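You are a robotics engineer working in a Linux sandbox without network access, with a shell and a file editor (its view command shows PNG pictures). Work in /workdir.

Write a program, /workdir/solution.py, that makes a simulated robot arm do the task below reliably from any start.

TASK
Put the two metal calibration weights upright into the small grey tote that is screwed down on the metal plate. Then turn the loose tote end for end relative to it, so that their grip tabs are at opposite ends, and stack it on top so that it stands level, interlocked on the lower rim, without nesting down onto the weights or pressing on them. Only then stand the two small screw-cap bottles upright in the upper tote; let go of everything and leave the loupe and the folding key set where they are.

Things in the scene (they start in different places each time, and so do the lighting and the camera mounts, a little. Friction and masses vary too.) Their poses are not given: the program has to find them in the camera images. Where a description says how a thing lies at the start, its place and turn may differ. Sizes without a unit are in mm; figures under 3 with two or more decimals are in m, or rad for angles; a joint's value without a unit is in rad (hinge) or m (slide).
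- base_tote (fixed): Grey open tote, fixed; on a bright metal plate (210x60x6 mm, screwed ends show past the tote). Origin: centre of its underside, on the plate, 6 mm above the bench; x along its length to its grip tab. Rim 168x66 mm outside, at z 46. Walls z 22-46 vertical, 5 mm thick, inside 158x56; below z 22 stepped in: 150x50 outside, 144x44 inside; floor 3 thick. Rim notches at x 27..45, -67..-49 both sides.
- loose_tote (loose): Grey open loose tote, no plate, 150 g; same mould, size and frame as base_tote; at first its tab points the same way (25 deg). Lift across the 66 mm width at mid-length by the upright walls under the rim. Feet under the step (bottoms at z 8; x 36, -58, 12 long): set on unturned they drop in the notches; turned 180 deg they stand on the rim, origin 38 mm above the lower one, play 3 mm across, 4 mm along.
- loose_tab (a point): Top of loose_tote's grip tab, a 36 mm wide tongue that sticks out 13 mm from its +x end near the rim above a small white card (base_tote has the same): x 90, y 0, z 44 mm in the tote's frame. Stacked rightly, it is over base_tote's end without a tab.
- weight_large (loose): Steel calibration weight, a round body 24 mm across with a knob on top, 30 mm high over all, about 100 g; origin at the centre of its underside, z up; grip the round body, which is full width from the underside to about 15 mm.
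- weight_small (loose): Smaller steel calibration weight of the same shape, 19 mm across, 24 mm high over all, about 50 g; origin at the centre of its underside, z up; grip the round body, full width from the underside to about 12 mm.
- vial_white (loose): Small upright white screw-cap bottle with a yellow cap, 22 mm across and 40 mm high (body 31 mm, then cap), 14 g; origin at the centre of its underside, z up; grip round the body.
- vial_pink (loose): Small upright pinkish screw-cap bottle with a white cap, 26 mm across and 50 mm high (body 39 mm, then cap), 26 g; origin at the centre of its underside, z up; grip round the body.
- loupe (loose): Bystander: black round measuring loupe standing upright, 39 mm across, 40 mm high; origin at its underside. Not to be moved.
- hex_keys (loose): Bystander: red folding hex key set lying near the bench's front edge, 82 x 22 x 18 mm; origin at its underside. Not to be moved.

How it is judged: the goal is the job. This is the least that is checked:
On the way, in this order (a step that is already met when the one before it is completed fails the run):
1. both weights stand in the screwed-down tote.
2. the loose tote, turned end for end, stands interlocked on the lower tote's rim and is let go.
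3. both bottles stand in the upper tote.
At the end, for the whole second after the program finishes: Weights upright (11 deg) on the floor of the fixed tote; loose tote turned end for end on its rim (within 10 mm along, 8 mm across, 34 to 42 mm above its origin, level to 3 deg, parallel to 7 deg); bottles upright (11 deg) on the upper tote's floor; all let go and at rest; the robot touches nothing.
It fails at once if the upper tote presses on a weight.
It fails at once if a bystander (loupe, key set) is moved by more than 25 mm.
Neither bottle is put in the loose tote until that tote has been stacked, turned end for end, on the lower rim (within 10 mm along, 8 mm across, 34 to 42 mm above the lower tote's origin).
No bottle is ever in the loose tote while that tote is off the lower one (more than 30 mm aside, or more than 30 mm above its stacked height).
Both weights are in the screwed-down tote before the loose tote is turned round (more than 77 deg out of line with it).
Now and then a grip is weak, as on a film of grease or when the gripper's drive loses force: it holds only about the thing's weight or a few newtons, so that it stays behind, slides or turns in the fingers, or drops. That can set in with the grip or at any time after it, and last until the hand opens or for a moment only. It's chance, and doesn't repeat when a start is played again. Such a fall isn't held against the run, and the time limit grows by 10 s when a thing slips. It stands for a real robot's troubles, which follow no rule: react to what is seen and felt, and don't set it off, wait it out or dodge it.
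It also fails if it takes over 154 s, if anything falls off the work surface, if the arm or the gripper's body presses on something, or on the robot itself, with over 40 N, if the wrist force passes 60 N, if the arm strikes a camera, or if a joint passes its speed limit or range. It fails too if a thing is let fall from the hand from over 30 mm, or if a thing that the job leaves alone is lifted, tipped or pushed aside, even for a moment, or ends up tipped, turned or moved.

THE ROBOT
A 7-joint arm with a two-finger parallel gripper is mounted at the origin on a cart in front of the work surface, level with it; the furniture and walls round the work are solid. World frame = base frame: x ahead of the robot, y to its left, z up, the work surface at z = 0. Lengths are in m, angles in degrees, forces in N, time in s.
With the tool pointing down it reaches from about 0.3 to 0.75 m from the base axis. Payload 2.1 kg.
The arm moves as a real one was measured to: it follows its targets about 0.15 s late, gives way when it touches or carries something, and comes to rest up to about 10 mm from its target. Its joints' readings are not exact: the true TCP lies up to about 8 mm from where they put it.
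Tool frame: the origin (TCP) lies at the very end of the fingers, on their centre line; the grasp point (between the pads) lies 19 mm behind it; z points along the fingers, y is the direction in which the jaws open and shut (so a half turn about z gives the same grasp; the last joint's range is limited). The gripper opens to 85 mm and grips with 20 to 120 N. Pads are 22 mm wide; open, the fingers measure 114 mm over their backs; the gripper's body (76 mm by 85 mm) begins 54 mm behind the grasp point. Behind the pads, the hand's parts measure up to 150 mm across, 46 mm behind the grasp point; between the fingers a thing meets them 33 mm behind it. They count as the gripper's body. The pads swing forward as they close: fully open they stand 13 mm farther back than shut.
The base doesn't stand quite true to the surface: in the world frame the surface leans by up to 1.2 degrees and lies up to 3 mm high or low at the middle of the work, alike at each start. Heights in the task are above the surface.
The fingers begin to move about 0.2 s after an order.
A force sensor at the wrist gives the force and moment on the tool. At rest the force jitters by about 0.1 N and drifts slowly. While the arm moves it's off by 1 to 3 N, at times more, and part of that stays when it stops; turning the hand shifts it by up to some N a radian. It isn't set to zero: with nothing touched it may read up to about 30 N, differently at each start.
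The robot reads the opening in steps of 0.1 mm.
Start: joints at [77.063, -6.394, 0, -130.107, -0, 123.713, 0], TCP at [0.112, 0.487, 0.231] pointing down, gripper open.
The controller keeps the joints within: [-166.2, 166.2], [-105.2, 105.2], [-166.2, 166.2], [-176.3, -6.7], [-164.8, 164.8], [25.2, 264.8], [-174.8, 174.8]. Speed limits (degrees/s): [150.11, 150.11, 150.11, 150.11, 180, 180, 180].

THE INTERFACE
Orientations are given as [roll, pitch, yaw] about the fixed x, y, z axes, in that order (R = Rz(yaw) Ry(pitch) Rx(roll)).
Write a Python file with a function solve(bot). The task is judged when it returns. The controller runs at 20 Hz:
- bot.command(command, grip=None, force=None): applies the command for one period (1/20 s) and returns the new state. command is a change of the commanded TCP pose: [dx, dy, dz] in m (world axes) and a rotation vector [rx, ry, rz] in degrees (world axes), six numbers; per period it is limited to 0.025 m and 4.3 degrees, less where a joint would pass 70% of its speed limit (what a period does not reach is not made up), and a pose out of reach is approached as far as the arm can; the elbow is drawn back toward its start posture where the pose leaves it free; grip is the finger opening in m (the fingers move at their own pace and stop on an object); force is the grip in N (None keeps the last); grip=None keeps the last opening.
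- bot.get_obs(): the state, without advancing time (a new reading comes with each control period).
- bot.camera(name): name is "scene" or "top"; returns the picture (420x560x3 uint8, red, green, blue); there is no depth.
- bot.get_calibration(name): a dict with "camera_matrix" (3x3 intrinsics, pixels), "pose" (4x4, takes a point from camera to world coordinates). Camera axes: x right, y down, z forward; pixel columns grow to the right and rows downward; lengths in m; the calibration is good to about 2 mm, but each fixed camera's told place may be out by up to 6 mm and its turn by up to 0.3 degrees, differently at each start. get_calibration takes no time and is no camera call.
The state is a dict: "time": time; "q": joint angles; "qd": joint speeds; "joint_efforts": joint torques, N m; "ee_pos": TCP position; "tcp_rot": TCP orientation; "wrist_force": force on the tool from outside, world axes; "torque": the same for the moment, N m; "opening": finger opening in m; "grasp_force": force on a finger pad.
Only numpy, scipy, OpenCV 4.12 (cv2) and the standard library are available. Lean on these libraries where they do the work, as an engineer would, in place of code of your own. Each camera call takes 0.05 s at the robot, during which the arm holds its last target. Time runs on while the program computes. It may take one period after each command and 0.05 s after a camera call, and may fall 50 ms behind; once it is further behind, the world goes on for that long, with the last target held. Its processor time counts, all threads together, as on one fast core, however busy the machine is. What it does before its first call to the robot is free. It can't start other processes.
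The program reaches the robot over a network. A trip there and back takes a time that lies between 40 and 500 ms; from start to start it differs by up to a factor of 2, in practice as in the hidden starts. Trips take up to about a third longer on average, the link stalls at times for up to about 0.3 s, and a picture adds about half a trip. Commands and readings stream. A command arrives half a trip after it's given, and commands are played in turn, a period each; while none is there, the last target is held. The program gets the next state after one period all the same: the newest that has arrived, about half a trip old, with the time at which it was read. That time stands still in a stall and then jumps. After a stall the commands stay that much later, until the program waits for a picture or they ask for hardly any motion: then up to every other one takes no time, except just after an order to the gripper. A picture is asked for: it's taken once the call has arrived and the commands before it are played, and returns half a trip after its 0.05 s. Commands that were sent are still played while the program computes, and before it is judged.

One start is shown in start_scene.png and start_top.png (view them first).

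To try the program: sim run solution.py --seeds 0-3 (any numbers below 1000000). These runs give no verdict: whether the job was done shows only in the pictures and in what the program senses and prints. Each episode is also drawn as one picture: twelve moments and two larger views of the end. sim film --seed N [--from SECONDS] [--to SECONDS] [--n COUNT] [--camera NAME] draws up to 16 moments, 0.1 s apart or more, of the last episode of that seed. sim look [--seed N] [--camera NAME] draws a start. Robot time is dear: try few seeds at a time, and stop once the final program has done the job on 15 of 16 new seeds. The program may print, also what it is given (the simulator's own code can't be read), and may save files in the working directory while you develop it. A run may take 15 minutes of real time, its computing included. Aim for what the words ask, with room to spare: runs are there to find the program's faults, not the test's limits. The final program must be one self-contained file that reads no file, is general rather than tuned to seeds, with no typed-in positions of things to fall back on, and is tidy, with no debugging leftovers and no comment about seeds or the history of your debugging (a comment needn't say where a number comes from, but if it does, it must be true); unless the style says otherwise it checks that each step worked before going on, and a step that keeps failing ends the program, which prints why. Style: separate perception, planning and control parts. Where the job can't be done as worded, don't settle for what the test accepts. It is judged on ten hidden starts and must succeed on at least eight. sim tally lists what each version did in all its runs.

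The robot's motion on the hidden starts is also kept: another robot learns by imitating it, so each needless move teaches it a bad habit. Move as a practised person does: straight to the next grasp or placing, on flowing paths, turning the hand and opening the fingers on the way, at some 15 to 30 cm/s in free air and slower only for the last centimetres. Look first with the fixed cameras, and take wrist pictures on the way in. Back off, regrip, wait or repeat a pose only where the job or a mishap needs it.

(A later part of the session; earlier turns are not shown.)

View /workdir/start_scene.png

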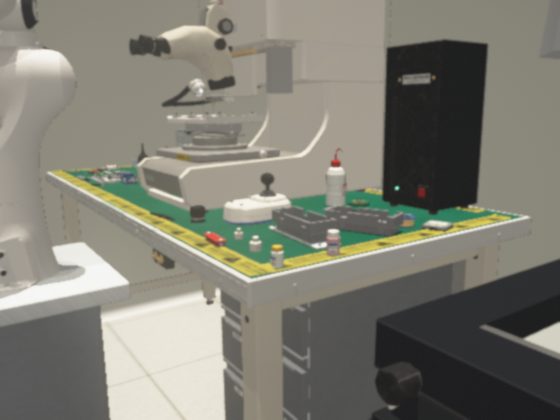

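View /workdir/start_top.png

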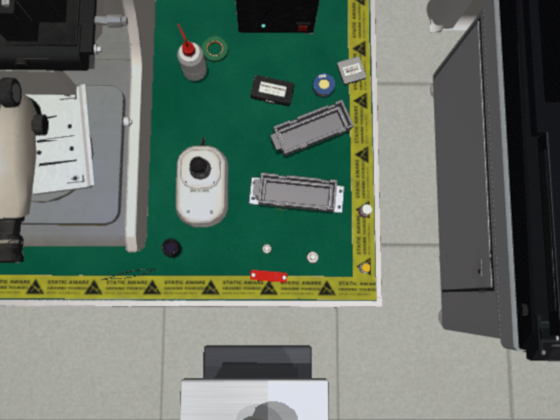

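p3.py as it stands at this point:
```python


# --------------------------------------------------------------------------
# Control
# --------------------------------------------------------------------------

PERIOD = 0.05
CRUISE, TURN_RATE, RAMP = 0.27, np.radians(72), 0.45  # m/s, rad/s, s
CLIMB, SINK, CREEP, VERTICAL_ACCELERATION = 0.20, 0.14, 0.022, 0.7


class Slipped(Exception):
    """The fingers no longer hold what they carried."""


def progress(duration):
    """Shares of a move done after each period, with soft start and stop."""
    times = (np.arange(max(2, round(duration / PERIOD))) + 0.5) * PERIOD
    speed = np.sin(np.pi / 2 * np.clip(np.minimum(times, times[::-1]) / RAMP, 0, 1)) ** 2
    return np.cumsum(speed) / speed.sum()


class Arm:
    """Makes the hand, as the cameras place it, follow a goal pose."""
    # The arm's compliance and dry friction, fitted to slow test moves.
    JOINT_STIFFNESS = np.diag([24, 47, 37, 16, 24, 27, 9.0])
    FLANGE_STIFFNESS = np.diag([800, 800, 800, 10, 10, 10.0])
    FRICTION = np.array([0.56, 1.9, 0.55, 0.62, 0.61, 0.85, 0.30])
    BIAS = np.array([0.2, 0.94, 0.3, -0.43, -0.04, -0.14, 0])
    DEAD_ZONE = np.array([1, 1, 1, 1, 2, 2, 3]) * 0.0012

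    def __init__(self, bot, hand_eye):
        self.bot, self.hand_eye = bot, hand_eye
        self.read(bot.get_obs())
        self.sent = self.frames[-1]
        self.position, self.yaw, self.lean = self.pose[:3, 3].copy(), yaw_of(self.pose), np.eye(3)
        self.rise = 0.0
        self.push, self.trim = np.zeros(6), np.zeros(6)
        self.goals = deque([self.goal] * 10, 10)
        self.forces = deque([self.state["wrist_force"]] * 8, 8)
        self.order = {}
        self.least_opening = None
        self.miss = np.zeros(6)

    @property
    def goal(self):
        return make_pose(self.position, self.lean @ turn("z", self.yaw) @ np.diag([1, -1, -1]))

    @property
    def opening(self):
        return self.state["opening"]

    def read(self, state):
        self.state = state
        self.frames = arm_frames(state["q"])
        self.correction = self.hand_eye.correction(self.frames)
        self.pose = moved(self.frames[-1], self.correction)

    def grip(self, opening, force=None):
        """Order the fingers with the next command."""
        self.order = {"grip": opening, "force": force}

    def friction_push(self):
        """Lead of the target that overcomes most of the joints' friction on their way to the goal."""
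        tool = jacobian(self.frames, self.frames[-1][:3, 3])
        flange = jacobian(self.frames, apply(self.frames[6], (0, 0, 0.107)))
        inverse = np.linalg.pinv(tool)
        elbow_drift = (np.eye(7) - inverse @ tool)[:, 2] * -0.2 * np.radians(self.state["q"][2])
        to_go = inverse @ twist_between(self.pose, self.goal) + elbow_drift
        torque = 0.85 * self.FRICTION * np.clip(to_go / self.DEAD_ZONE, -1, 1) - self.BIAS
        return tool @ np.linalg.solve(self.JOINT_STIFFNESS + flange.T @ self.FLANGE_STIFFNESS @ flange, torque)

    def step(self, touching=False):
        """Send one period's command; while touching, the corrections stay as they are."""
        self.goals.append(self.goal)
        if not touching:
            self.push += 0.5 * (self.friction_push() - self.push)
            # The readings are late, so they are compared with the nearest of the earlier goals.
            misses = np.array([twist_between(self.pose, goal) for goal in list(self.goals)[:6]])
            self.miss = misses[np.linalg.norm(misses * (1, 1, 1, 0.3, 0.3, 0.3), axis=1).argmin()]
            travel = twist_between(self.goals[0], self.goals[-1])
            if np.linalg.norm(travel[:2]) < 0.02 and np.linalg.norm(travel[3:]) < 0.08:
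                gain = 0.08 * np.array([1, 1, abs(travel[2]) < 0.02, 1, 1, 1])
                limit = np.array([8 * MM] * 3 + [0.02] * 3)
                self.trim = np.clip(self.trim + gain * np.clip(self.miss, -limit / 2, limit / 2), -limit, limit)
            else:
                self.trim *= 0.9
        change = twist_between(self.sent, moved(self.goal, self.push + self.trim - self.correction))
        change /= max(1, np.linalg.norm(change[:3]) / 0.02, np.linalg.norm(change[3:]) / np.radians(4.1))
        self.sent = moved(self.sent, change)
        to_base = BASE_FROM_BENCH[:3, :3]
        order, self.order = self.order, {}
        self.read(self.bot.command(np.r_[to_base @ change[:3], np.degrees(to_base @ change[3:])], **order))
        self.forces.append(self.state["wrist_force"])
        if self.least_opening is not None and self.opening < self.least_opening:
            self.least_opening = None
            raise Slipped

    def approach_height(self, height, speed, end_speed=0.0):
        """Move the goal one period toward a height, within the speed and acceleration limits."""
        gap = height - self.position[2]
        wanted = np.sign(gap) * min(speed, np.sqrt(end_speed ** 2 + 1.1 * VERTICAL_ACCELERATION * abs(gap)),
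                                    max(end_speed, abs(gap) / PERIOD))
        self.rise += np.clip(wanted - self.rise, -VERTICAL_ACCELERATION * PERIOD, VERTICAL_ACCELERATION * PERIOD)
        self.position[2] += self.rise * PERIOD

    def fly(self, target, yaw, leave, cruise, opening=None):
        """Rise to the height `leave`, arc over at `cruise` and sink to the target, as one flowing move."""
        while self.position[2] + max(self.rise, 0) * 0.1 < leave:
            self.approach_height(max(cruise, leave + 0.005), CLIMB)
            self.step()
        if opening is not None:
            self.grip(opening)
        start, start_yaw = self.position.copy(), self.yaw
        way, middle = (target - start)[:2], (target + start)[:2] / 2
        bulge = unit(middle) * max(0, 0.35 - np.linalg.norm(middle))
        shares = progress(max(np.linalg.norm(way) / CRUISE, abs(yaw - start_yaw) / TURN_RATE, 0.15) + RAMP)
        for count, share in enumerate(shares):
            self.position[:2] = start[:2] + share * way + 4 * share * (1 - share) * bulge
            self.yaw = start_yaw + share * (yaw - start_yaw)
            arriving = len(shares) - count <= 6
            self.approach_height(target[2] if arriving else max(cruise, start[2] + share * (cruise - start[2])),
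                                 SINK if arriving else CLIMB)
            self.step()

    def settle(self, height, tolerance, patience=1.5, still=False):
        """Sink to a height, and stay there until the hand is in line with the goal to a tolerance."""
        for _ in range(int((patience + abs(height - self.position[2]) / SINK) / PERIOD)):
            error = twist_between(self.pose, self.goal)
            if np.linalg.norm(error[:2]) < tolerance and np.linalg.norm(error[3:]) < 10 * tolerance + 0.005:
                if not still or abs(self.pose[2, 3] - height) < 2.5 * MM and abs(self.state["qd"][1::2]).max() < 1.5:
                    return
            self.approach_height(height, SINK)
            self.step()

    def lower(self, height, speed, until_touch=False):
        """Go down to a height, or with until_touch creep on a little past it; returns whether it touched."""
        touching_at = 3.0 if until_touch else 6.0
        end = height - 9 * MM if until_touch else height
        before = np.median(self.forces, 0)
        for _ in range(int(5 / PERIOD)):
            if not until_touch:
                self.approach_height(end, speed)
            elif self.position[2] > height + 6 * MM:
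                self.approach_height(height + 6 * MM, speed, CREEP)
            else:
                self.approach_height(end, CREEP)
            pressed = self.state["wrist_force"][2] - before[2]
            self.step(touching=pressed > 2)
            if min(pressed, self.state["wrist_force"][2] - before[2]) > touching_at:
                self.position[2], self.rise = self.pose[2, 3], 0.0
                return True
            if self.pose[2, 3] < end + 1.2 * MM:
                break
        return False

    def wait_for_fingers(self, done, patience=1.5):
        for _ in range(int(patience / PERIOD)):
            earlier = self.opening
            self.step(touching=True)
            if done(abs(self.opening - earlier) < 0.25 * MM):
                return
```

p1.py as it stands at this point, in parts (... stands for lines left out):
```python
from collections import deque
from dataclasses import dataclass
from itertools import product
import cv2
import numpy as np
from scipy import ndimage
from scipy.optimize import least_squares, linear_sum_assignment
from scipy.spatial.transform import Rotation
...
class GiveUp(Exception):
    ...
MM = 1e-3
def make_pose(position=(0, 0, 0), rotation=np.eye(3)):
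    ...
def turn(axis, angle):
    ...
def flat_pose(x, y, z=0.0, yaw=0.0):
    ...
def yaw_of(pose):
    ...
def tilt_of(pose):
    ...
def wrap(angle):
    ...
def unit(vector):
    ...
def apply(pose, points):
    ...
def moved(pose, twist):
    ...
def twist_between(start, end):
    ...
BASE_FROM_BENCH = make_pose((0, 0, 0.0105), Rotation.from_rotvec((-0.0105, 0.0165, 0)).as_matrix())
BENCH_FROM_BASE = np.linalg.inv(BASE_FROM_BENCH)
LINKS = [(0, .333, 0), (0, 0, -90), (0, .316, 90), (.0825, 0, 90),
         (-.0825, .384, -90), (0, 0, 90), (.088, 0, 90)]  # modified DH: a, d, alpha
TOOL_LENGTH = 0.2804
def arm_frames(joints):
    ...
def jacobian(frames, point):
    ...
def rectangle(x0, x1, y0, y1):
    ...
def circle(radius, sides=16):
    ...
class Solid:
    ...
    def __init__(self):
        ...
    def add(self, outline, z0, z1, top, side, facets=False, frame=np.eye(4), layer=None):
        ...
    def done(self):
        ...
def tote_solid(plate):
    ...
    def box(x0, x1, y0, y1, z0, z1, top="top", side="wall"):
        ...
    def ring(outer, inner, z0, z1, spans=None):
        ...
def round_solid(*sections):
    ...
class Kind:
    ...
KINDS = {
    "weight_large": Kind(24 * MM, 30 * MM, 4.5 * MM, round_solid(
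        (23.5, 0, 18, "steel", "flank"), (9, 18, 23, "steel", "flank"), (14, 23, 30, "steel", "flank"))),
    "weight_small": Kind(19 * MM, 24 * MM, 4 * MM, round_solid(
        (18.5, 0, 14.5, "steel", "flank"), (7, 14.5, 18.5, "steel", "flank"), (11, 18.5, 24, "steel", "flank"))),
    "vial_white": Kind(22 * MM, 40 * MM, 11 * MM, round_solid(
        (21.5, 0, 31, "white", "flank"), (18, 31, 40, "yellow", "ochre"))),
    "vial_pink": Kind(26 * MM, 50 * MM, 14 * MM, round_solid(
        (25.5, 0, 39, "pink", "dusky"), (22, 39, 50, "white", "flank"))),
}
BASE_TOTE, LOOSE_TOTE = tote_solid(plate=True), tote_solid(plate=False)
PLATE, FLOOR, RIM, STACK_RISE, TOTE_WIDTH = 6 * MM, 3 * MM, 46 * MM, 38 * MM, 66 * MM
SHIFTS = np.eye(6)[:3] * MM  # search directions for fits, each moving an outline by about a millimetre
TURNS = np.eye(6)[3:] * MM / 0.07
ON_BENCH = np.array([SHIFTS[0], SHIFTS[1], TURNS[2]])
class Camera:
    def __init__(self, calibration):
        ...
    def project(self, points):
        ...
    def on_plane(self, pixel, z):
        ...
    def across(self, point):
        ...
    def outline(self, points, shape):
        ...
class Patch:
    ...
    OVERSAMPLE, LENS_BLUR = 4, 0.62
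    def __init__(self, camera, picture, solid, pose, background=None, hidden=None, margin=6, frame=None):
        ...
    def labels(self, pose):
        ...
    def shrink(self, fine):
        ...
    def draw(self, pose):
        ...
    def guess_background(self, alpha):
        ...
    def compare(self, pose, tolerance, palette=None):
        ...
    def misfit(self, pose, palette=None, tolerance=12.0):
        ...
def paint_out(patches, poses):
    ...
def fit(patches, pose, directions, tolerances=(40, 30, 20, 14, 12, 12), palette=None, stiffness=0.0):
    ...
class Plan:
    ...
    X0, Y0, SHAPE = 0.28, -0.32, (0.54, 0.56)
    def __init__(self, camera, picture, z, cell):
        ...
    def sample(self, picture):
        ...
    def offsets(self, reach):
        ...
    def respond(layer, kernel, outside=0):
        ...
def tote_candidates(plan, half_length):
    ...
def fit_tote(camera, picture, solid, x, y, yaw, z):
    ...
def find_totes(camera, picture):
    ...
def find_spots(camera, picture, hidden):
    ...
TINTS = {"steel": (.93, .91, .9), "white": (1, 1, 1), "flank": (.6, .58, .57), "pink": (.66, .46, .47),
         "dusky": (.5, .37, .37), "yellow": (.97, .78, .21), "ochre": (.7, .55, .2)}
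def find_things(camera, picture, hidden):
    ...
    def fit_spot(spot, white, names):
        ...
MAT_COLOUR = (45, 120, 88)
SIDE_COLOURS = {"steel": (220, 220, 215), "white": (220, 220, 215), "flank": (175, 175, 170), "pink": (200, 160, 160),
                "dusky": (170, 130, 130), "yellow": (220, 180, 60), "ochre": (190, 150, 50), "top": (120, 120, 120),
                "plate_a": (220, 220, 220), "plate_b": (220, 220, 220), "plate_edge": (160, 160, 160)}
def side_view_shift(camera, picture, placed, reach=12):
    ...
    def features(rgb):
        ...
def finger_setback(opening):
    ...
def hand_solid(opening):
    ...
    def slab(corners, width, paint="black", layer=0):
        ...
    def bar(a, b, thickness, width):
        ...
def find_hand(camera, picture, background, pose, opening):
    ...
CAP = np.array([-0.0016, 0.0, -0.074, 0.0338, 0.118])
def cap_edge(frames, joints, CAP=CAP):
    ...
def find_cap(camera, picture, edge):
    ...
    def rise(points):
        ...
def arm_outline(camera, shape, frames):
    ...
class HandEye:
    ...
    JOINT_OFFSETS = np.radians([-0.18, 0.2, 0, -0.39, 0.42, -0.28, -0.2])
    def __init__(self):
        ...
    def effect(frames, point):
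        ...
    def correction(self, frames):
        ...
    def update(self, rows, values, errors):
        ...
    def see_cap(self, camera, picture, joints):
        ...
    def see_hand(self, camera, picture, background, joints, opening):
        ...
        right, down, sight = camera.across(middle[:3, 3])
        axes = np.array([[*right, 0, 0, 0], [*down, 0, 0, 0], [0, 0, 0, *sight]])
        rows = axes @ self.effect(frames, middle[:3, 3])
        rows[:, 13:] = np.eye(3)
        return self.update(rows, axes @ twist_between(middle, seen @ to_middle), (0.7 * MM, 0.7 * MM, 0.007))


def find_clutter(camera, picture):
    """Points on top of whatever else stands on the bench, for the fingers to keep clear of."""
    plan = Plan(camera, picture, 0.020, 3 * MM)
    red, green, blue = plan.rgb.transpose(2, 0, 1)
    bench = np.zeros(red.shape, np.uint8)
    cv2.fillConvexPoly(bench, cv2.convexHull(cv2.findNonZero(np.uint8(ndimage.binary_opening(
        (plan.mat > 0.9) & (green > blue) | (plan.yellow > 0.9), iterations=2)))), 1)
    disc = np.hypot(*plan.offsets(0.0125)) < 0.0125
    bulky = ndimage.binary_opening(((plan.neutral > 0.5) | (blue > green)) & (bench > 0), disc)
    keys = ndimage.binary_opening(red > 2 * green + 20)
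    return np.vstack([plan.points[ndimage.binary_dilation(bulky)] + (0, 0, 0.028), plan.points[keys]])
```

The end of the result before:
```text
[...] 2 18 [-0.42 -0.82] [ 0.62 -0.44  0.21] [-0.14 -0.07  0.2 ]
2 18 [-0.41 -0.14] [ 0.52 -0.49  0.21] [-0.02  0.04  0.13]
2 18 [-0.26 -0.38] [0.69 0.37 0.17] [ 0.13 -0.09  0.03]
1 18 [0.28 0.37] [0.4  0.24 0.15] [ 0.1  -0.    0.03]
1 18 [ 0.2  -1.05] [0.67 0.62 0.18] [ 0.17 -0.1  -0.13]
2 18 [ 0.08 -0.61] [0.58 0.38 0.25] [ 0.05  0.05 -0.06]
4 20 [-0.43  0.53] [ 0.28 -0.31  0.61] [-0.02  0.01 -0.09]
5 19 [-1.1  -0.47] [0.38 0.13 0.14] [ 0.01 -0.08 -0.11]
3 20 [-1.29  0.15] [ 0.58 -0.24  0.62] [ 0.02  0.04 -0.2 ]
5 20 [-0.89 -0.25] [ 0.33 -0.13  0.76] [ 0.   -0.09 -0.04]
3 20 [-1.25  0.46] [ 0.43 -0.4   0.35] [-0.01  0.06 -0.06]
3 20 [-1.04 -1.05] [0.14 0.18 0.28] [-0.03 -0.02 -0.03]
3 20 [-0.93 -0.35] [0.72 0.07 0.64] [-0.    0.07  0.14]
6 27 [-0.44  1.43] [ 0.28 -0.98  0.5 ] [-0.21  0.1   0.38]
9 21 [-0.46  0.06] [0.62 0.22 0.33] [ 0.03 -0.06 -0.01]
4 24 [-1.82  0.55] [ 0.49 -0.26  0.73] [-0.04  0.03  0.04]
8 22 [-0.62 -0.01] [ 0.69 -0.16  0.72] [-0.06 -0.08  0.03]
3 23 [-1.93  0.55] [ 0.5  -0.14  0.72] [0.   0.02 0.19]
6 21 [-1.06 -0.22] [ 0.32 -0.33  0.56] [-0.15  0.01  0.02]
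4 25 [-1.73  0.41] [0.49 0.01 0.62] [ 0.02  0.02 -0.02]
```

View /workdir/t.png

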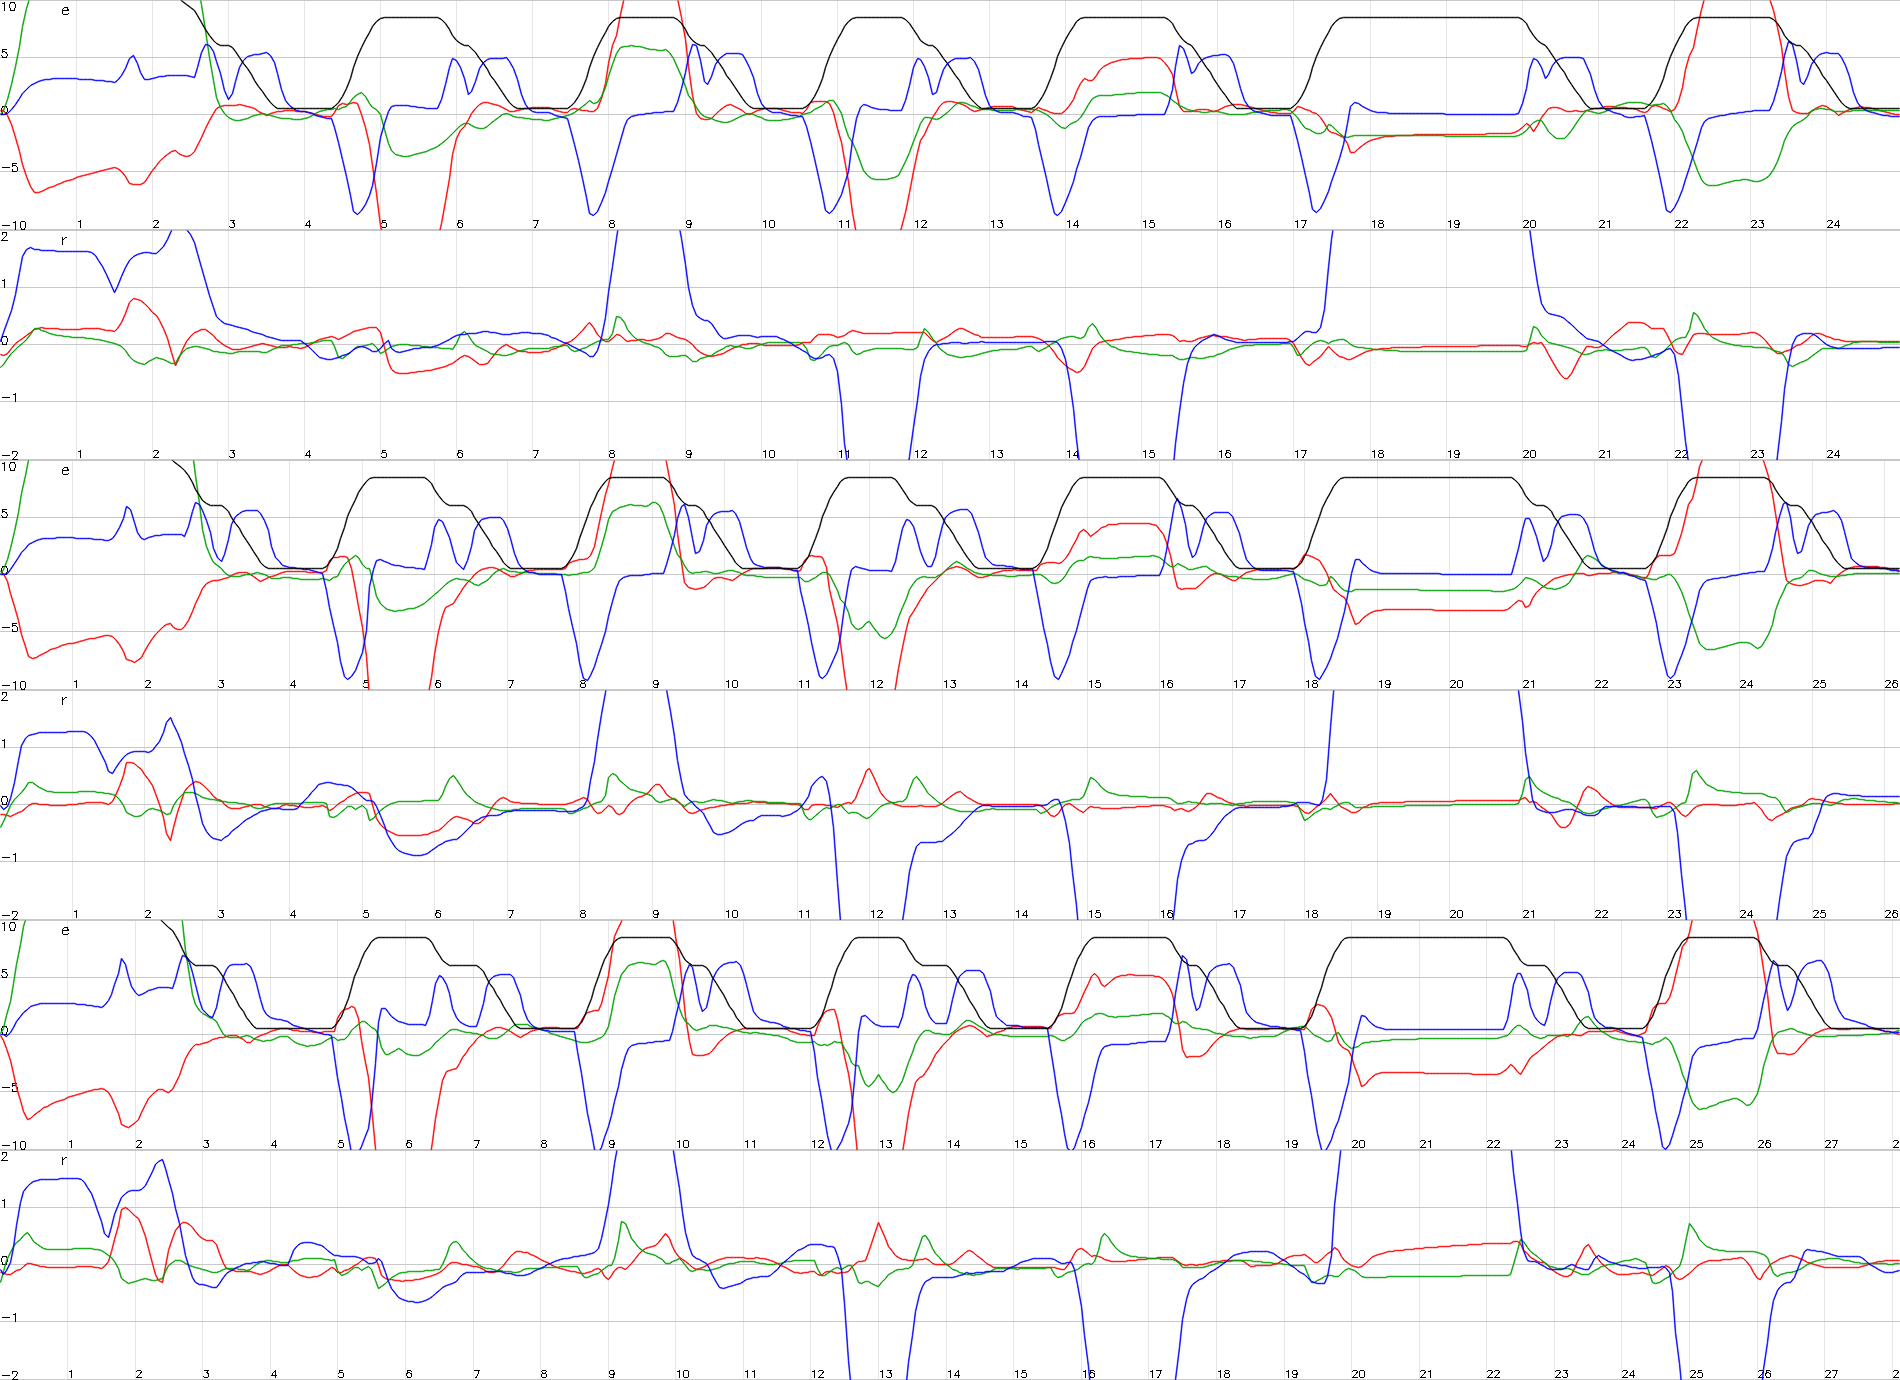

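```bash
cd /workdir; python3 - <<'E'
s=open('p3.py').read()
s=s.replace("def fly(self, target, yaw, leave, cruise, opening=None):","def fly(self, target, yaw, leave, cruise, opening=None, end_speed=0.0):")
s=s.replace('''            arriving = len(shares) - count <= 6
            self.approach_height(target[2] if arriving else max(cruise, start[2] + share * (cruise - start[2])),
                                 SINK if arriving else CLIMB)
''','''            if len(shares) - count <= 6:
                self.approach_height(target[2], SINK, end_speed)
            else:
                self.approach_height(max(cruise, start[2] + share * (cruise - start[2])), CLIMB)
''')
a=s.index('    def settle');b=s.index('    def lower')
s=s[:a]+'''    def settle(self, height, tolerance, patience=1.5):
        """Sink to a height and wait until the hand is still and within a tolerance of the goal."""
        for _ in range(int((patience + abs(height - self.position[2]) / SINK) / PERIOD)):
            error = twist_between(self.pose, self.goal)
            speed = jacobian(self.frames, self.pose[:3, 3]) @ np.radians(self.state["qd"])
            if (np.linalg.norm(error[:2]) < tolerance and np.linalg.norm(error[3:]) < 10 * tolerance
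                    and abs(self.pose[2, 3] - height) < 3 * MM and np.linalg.norm(speed[:3]) < 0.012):
                return
            self.approach_height(height, SINK)
            self.step()

'''+s[b:]
s=s.replace('''        before = np.median(self.forces, 0)
''','''        before = self.free_force = np.median(self.forces, 0)
''')
open('p3.py','w').write(s)
E
cat > p1b.py <<'E'


class Sight:
    """What is known about the scene, and the pictures that keep it up to date."""

    def __init__(self, bot):
        self.bot = bot
        self.top, self.side = (Camera(bot.get_calibration(name)) for name in ("top", "scene"))
        self.top_before, self.side_before = bot.camera("top"), bot.camera("scene")
        self.base, self.loose = find_totes(self.top, self.top_before)
        self.things = find_things(self.top, self.top_before, self.tote_outlines(self.top))
        self.side.matrix[:2, 2] += side_view_shift(self.side, self.side_before, self.solids())
        self.clutter = find_clutter(self.top, self.top_before, self.solids())
        self.hand_eye = HandEye()

    def solids(self):
        return [(BASE_TOTE, self.base), (LOOSE_TOTE, self.loose)] + [
            (KINDS[name].solid, pose) for name, pose in self.things.items()]

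    def tote_outlines(self, camera):
        return np.any([camera.outline(apply(pose, solid.points), self.top_before.shape)
                       for solid, pose in self.solids_of_totes()], 0)

    def solids_of_totes(self):
        return [(BASE_TOTE, self.base), (LOOSE_TOTE, self.loose)]

    def snap(self, name):
        """A picture and the robot's state that goes with it."""
        return self.bot.camera(name), self.bot.get_obs()

    def watch_hand(self):
        """Correct the hand's pose from both cameras; returns whether both saw it."""
        (side, early), (top, late) = self.snap("scene"), self.snap("top")
        from_top = self.hand_eye.see_cap(self.top, top, late["q"])
        from_side = self.hand_eye.see_hand(self.side, side, self.side_before, early["q"], early["opening"])
        return from_top and from_side

    def held_tote(self, in_hand):
        """The carried tote's pose in the tool frame, starting from what the grasp suggests."""
        (side, _), (top, state) = self.snap("scene"), self.snap("top")
        frames = arm_frames(state["q"])
        frames = [moved(f, self.hand_eye.effect(frames, f[:3, 3]) @ self.hand_eye.state) for f in frames]
        hand = frames[-1]
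        pose = hand @ in_hand
        fingers = self.side.outline(apply(hand, hand_solid(state["opening"]).points), side.shape)
        patches = [Patch(self.top, top, LOOSE_TOTE, pose, self.top_before, arm_outline(self.top, top.shape, frames)),
                   Patch(self.side, side, LOOSE_TOTE, pose, self.side_before, fingers)]
        along, across, up = pose[:3, :3].T
        directions = MM * np.array([[*along, 0, 0, 0], [*across, 0, 0, 0], [*up, 0, 0, 0],
                                    [0, 0, 0, *(across / 0.07)], [0, 0, 0, *(up / 0.07)]])
        pose, amounts = fit(patches, pose, directions, (40, 30, 20, 15, 12, 12), stiffness=(100, 500, 300, 300, 3000))
        print('held',np.round(amounts,1))#DBG
        return np.linalg.inv(hand) @ pose
E
python3 - <<'E'
s=open('/workdir/p1.py').read()
s=s.replace("def find_clutter(camera, picture):","def find_clutter(camera, picture, known):").replace("    disc = np.hypot(*plan.offsets(0.0125))","""    for solid, pose in known:
        bench[plan.sample(ndimage.binary_dilation(camera.outline(apply(pose, solid.points), picture.shape))) > 0] = 0
    disc = np.hypot(*plan.offsets(0.0125))""")
open('/workdir/p1.py','w').write(s)
E
cat > p2.py <<'E'


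# --------------------------------------------------------------------------
# Planning.  A hand yaw is that of the tool's x axis; the jaws close across it.
# --------------------------------------------------------------------------

WEIGHTS, BOTTLES = ("weight_large", "weight_small"), ("vial_pink", "vial_white")
WRIST_RANGE = np.radians(160)
PICK_MARGIN, RELEASE_MARGIN = 22 * MM, 9 * MM  # opening beyond a thing's width
TOTE_GRIP_HEIGHT = 22 * MM
TALLEST = PLATE + RIM  # of the things that stand on the bench


def reachable_yaws(yaw, place, step=np.pi):
    """The hand yaws, a whole number of steps from this one, that the last joint allows at a place."""
    yaws = yaw + step * np.arange(-round(3 * np.pi / step), round(3 * np.pi / step) + 1)
    return yaws[abs(yaws - np.arctan2(place[1], place[0])) < WRIST_RANGE]


def obstacles(sight, but):
    """Points on top of everything except the named thing."""
    rim = [(x, y, RIM) for x in np.linspace(-84, 84, 43) * MM for y in np.linspace(-33, 33, 12) * MM]
    rim += [(97 * MM, y, RIM) for y in np.linspace(-18, 18, 7) * MM]
    plate = [(x, y, 2 * MM) for x in (-0.105, 0.105) for y in np.linspace(-30, 30, 11) * MM]
    points = [sight.clutter, apply(sight.base, rim + plate)]
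    if but != "loose_tote":
        points.append(apply(sight.loose, rim))
    for name, pose in sight.things.items():
        if name != but:
            points.append(apply(pose, np.c_[circle(KINDS[name].diameter / 2), np.full(16, KINDS[name].height)]))
    return np.vstack(points)


def clearance(points, tips, yaw, opening):
    """Least horizontal gap between the open hand, its finger tips at a place, and the points."""
    along, across, above = abs(apply(np.linalg.inv(flat_pose(*tips[:2], 0, yaw)), points)).T
    gap = 0.1
    for height, half_width, half_span in ((0, 11, opening / 2 / MM + 15), (36, 15, opening / 2 / MM + 32), (68, 20, 70)):
        near = above > tips[2] + (height - 4) * MM
        beyond = np.c_[along[near] - half_width * MM, across[near] - half_span * MM]
        gap = (np.linalg.norm(np.clip(beyond, 0, None), axis=1) + np.minimum(beyond.max(1), 0)).min(initial=gap)
    return gap


def plan_pick(sight, name, hand_yaw, place_yaw):
    """Hand yaw and opening with room for the fingers and little turning, before and after."""
    kind = KINDS[name]
    tips = sight.things[name][:3, 3] + (0, 0, kind.grip_height)
    points = obstacles(sight, name)
    points = points[np.linalg.norm(points[:, :2] - tips[:2], axis=1) < 0.11]
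    options = []
    for margin, penalty in ((PICK_MARGIN, 0), (PICK_MARGIN - 8 * MM, 1.5)):
        for yaw in reachable_yaws(place_yaw, tips, np.radians(7.5)):
            gap = clearance(points, tips, yaw, kind.diameter + margin)
            turning = abs(yaw - hand_yaw) + 1.2 * abs(yaw - place_yaw)
            options.append((turning + penalty + (max(0, 12 * MM - gap) / (3.5 * MM)) ** 2, yaw, kind.diameter + margin, gap))
    print('pick',name,np.round(min(options),3))#DBG
    return min(options)[1:3]


def plan_places(sight, names, tote, spacing, hand):
    """Order the two things and give each a place in the tote, for the shortest way: [(name, place)]."""
    places = [apply(tote, (x, 0, FLOOR)) for x in (-spacing, spacing)]

    def length(plan):
        stops = [hand] + [p for name, place in plan for p in (sight.things[name][:3, 3], place)]
        return np.linalg.norm(np.diff(stops, axis=0)[:, :2], axis=1).sum()

    return min((list(zip(names[::i], places[::j])) for i in (1, -1) for j in (1, -1)), key=length)


def stacked_pose(base):
    return base @ flat_pose(0, 0, STACK_RISE, np.pi)


def plan_tote_grasp(sight, hand_yaw):
    """Hand yaws for lifting the loose tote and for setting it down end for end, and the opening."""
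    loose, stack = sight.loose, stacked_pose(sight.base)
    turns = wrap(yaw_of(stack) - yaw_of(loose)) + np.array([0, -2 * np.pi, 2 * np.pi])
    options = [(abs(yaw - hand_yaw) + abs(angle) + 0.5 * abs(yaw + angle), yaw, yaw + angle)
               for yaw in reachable_yaws(yaw_of(loose), loose[:3, 3]) for angle in turns
               if abs(yaw + angle - np.arctan2(stack[1, 3], stack[0, 3])) < WRIST_RANGE]
    _, yaw, end_yaw = min(options)
    tips = apply(loose, (0, 0, TOTE_GRIP_HEIGHT))
    gap = clearance(obstacles(sight, "loose_tote"), tips, yaw, 84 * MM)
    print('tote',np.degrees([yaw,end_yaw]).round(),round(gap,3))#DBG
    return yaw, end_yaw, float(np.clip(84 * MM + gap - 9 * MM, 75 * MM, 84 * MM))


def height_over(sight, start, end, radius, but):
    """Top of the tallest thing within a radius of the straight way between two places."""
    points = obstacles(sight, but)
    way = end[:2] - start[:2]
    share = np.clip((points[:, :2] - start[:2]) @ way / (way @ way + 1e-9), 0, 1)
    near = np.linalg.norm(points[:, :2] - start[:2] - share[:, None] * way, axis=1) < radius
    return points[near, 2].max(initial=TALLEST)


def viewpoint(camera, place):
    """The nearest place, back toward the robot, from which the arm does not hide a place from above."""
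    x = camera.position[0] + 0.8 * (place[0] - 0.055 - camera.position[0]) - 0.09
    y = place[1] if np.hypot(x, place[1]) > 0.34 else np.sqrt(0.34 ** 2 - x ** 2)
    return np.array([x, y, 0.135])
E
cat > p4.py <<'E'


# --------------------------------------------------------------------------
# The job
# --------------------------------------------------------------------------

class Job:
    def __init__(self, bot):
        self.sight = Sight(bot)
        self.arm = Arm(bot, self.sight.hand_eye)
        self.hand_seen = False

    def run(self):
        sight, arm = self.sight, self.arm
        for name, place in plan_places(sight, WEIGHTS, sight.base, 26 * MM, arm.position):
            self.put(name, place, sight.base)
        self.stack()
        for name, place in plan_places(sight, BOTTLES, sight.loose, 29 * MM, arm.position):
            self.put(name, place, sight.loose)
        self.travel(viewpoint(sight.top, sight.base[:3, 3]), arm.yaw)
        arm.settle(0.135, 0.01)
        sight.snap("top")

    def travel(self, place, yaw, below=0.0, radius=0.06, opening=None, but=None, room=0.018, end_speed=0.0):
        """Fly to above a place; `below` is how far a load hangs under the TCP.  Returns the height reached."""
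        sight, arm = self.sight, self.arm
        leave, cruise, arrive = (height_over(sight, a, b, radius, but) + below for a, b in (
            (arm.position, arm.position), (arm.position, place), (place, place)))
        height = max(arrive + 8 * MM, place[2])
        arm.fly(np.r_[place[:2], height], yaw, max(leave, cruise - 0.02), cruise + room, opening, end_speed)
        return height

    def grasp(self, name, tips, yaw, opening, width, force):
        """Close the fingers on a thing, their tips ending at a place; returns whether they hold that width."""
        sight, arm = self.sight, self.arm
        target = tips - (0, 0, finger_setback(width))
        if self.hand_seen:
            self.travel(target, yaw, opening=opening, end_speed=0.1)
        else:
            arm.settle(self.travel(np.r_[target[:2], TALLEST + 0.024], yaw, opening=opening, room=0.05), 4 * MM)
            self.hand_seen = sight.watch_hand()
            arm.read(arm.bot.get_obs())
            arm.settle(arm.position[2], 5 * MM)
        hit = arm.lower(target[2], 0.11)
        print(f"{arm.state['time']:.1f} at {name}", hit, np.round(twist_between(arm.pose,arm.goal)*1e3,1))#DBG
        arm.grip(0.0, force)
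        arm.step(touching=True)
        sight.watch_hand()
        arm.wait_for_fingers(lambda still: still and arm.opening < opening - 2 * MM)
        print(f"{arm.state['time']:.1f} grip", arm.opening, arm.state['grasp_force'], np.round(arm.pose[:3,3]*1e3-target*1e3,1))#DBG
        return abs(arm.opening - width) < 2 * MM

    def release(self, opening):
        arm = self.arm
        arm.least_opening, held = None, arm.opening
        arm.grip(opening)
        arm.wait_for_fingers(lambda still: arm.opening > held + 0.5 * (opening - held))

    def put(self, name, place, tote):
        sight, arm, kind = self.sight, self.arm, KINDS[name]
        place_yaw = min(reachable_yaws(yaw_of(tote) + np.pi / 2, place), key=abs)
        yaw, opening = plan_pick(sight, name, arm.yaw, place_yaw)
        start = sight.things[name][:3, 3]
        if not self.grasp(name, start + (0, 0, kind.grip_height), yaw, opening, kind.diameter, 30):
            raise GiveUp("grasp")
        below = arm.pose[2, 3] - start[2]
        arm.least_opening = kind.diameter - 2 * MM
        self.travel(place, place_yaw, below, but=name, room=0.028, end_speed=0.08)
        touched = arm.lower(place[2] + below, 0.08, until_touch=True)
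        print(f"{arm.state['time']:.1f} put", touched, np.round((arm.pose[:3,3]-place-(0,0,below))*1e3,1))#DBG
        self.release(kind.diameter + RELEASE_MARGIN)
        sight.things[name] = flat_pose(*place)

    def stack(self):
        sight, arm = self.sight, self.arm
        yaw, end_yaw, opening = plan_tote_grasp(sight, arm.yaw)
        if not self.grasp("loose_tote", apply(sight.loose, (0, 0, TOTE_GRIP_HEIGHT)), yaw, opening, TOTE_WIDTH, 50):
            raise GiveUp("grasp")
        in_hand = flat_pose(0, 0, 0) 
        in_hand = make_pose(rotation=np.linalg.inv(arm.goal)[:3, :3] @ sight.loose[:3, :3])
        in_hand[:3, 3] = apply(np.linalg.inv(arm.pose), sight.loose[:3, 3]) * (1, 0, 1)
        stack = stacked_pose(sight.base)
        hand = stack @ np.linalg.inv(in_hand)
        arm.least_opening = TOTE_WIDTH - 4 * MM
        below = in_hand[2, 3]
        hover = self.travel(hand[:3, 3] + (0, 0, 0.022), end_yaw, below, radius=0.11, but="loose_tote", room=0.025)
        arm.settle(hover, 3 * MM)
        in_hand = sight.held_tote(in_hand)
        hand = stack @ np.linalg.inv(in_hand)
        arm.aim(hand)
        arm.settle(hand[2, 3] + 14 * MM, 1.2 * MM)
        touched = arm.lower(hand[2, 3], 0.035, until_touch=True)
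        print(f"{arm.state['time']:.1f} stack", touched, np.round(twist_between(hand,arm.pose)*1e3,1),arm.state['wrist_force']-arm.free_force)#DBG
        self.release(TOTE_WIDTH + 14 * MM)
        arm.lean = np.eye(3)
        sight.loose = stack


def solve(bot):
    try:
        Job(bot).run()
    except GiveUp as reason:
        print(f"Stopped: {reason}")
E
cat >> p3.py <<'E'

    def aim(self, pose):
        """Take over a nearby pose as the goal, all but its height."""
        self.position[:2] = pose[:2, 3]
        self.yaw += wrap(yaw_of(pose) - self.yaw)
        self.lean = pose[:3, :3] @ np.diag([1, -1, -1]) @ turn("z", -self.yaw)
E
cat > rec.py <<'E'


_solve=solve
def solve(bot):
    import pickle,os,traceback
    L=dict(steps=[],pics=[],cal={c:bot.get_calibration(c) for c in('top','scene')})
    class P:
        def command(s,c,**k):
            o=bot.command(c,**k);a=getattr(J,'arm',None);L['steps'].append((c,k,o,a.goal,a.correction,a.trim.copy()));return o
        def camera(s,n):
            im=bot.camera(n);L['pics'].append((n,im,bot.get_obs(),len(L['steps'])));return im
        def get_obs(s): return bot.get_obs()
        def get_calibration(s,n): return bot.get_calibration(n)
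    J=Job.__new__(Job)
    try:
        J.__init__(P());L['init']=(J.sight.base,J.sight.loose,dict(J.sight.things),J.sight.side.matrix);J.run()
    except GiveUp as r: print('Stopped:',r)
    except Exception: print(traceback.format_exc())
    try: L['state']=J.sight.hand_eye.state
    except Exception: pass
    f='data/r%d.pkl'%os.getpid();pickle.dump(L,open(f,'wb'));print('FILE',f)
E
cat > go.sh <<'E'
cd /workdir; cat a_head.py p1.py p1b.py p2.py p3.py p4.py > full.py; grep -v '#DBG' full.py > solution.py; cat full.py rec.py > dev.py
[ -n "$1" ] && sim run dev.py --seeds $1 > o.txt && awk '/^seed [0-9]*:/{s=$2; sub(":","",s)} /FILE/{print "mv",$2,"data/run_"s".pkl"}' o.txt | sh && grep -v FILE o.txt
E
time bash go.sh 4
```

```text
seed 4: ran (8.23 s, 0.62 s of it while the program computed)
  peaks (forces smoothed over 0.04 s; joint_speed as a share of its limit): {'wrist_N': 3.16, 'joint_speed': 0.23}
  printed:
    pick weight_large [ 1.497 -0.156  0.046  0.031]
      surprise [-1.9  3.2]
      surprise [-2.5  1.  -0.7]
    5.8 at weight_large False [-1.6  0.9 -1.1  4.6 -2.1 -1.4]
      surprise [0.4 0.1]
      surprise [-0.6 -0.5 -4.7]
    6.3 grip 0.022344000000000003 29.50742403510958 [ 4.6 -0.4  0.7]
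    Traceback (most recent call last):
      File "/workdir/dev.py", line 1106, in solve
        J.__init__(P());L['init']=(J.sight.base,J.sight.loose,dict(J.sight.things),J.sight.side.matrix);J.run()
                                                                                                        ~~~~~^^
      File "/workdir/dev.py", line 1003, in run
        self.put(name, place, sight.base)
        ~~~~~~~~^^^^^^^^^^^^^^^^^^^^^^^^^
      File "/workdir/dev.py", line 1055, in put
        self.travel(place, place_yaw, below, but=name, room=0.028, end_speed=0.08)
        ~~~~~~~~~~~^^^^^^^^^^^^^^^^^^^^^^^^^^^^^^^^^^^^^^^^^^^^^^^^^^^^^^^^^^^^^^^
      File "/workdir/dev.py", line 1017, in travel
        arm.fly(np.r_[place[:2], height], yaw, max(leave, cruise - 0.02), cruise + room, opening, end_speed)
        ~~~~~~~^^^^^^^^^^^^^^^^^^^^^^^^^^^^^^^^^^^^^^^^^^^^^^^^^^^^^^^^^^^^^^^^^^^^^^^^^^^^^^^^^^^^^^^^^^^^^
      File "/workdir/dev.py", line 942, in fly
        self.step()
        ~~~~~~~~~^^
      File "/workdir/dev.py", line 914, in step
        raise Slipped
    program.Slipped
    
seed 4 drawn, picture: /workdir/pics/film_49_4.png
1 run

real	0m23.102s
user	0m0.037s
sys	0m0.006s
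```

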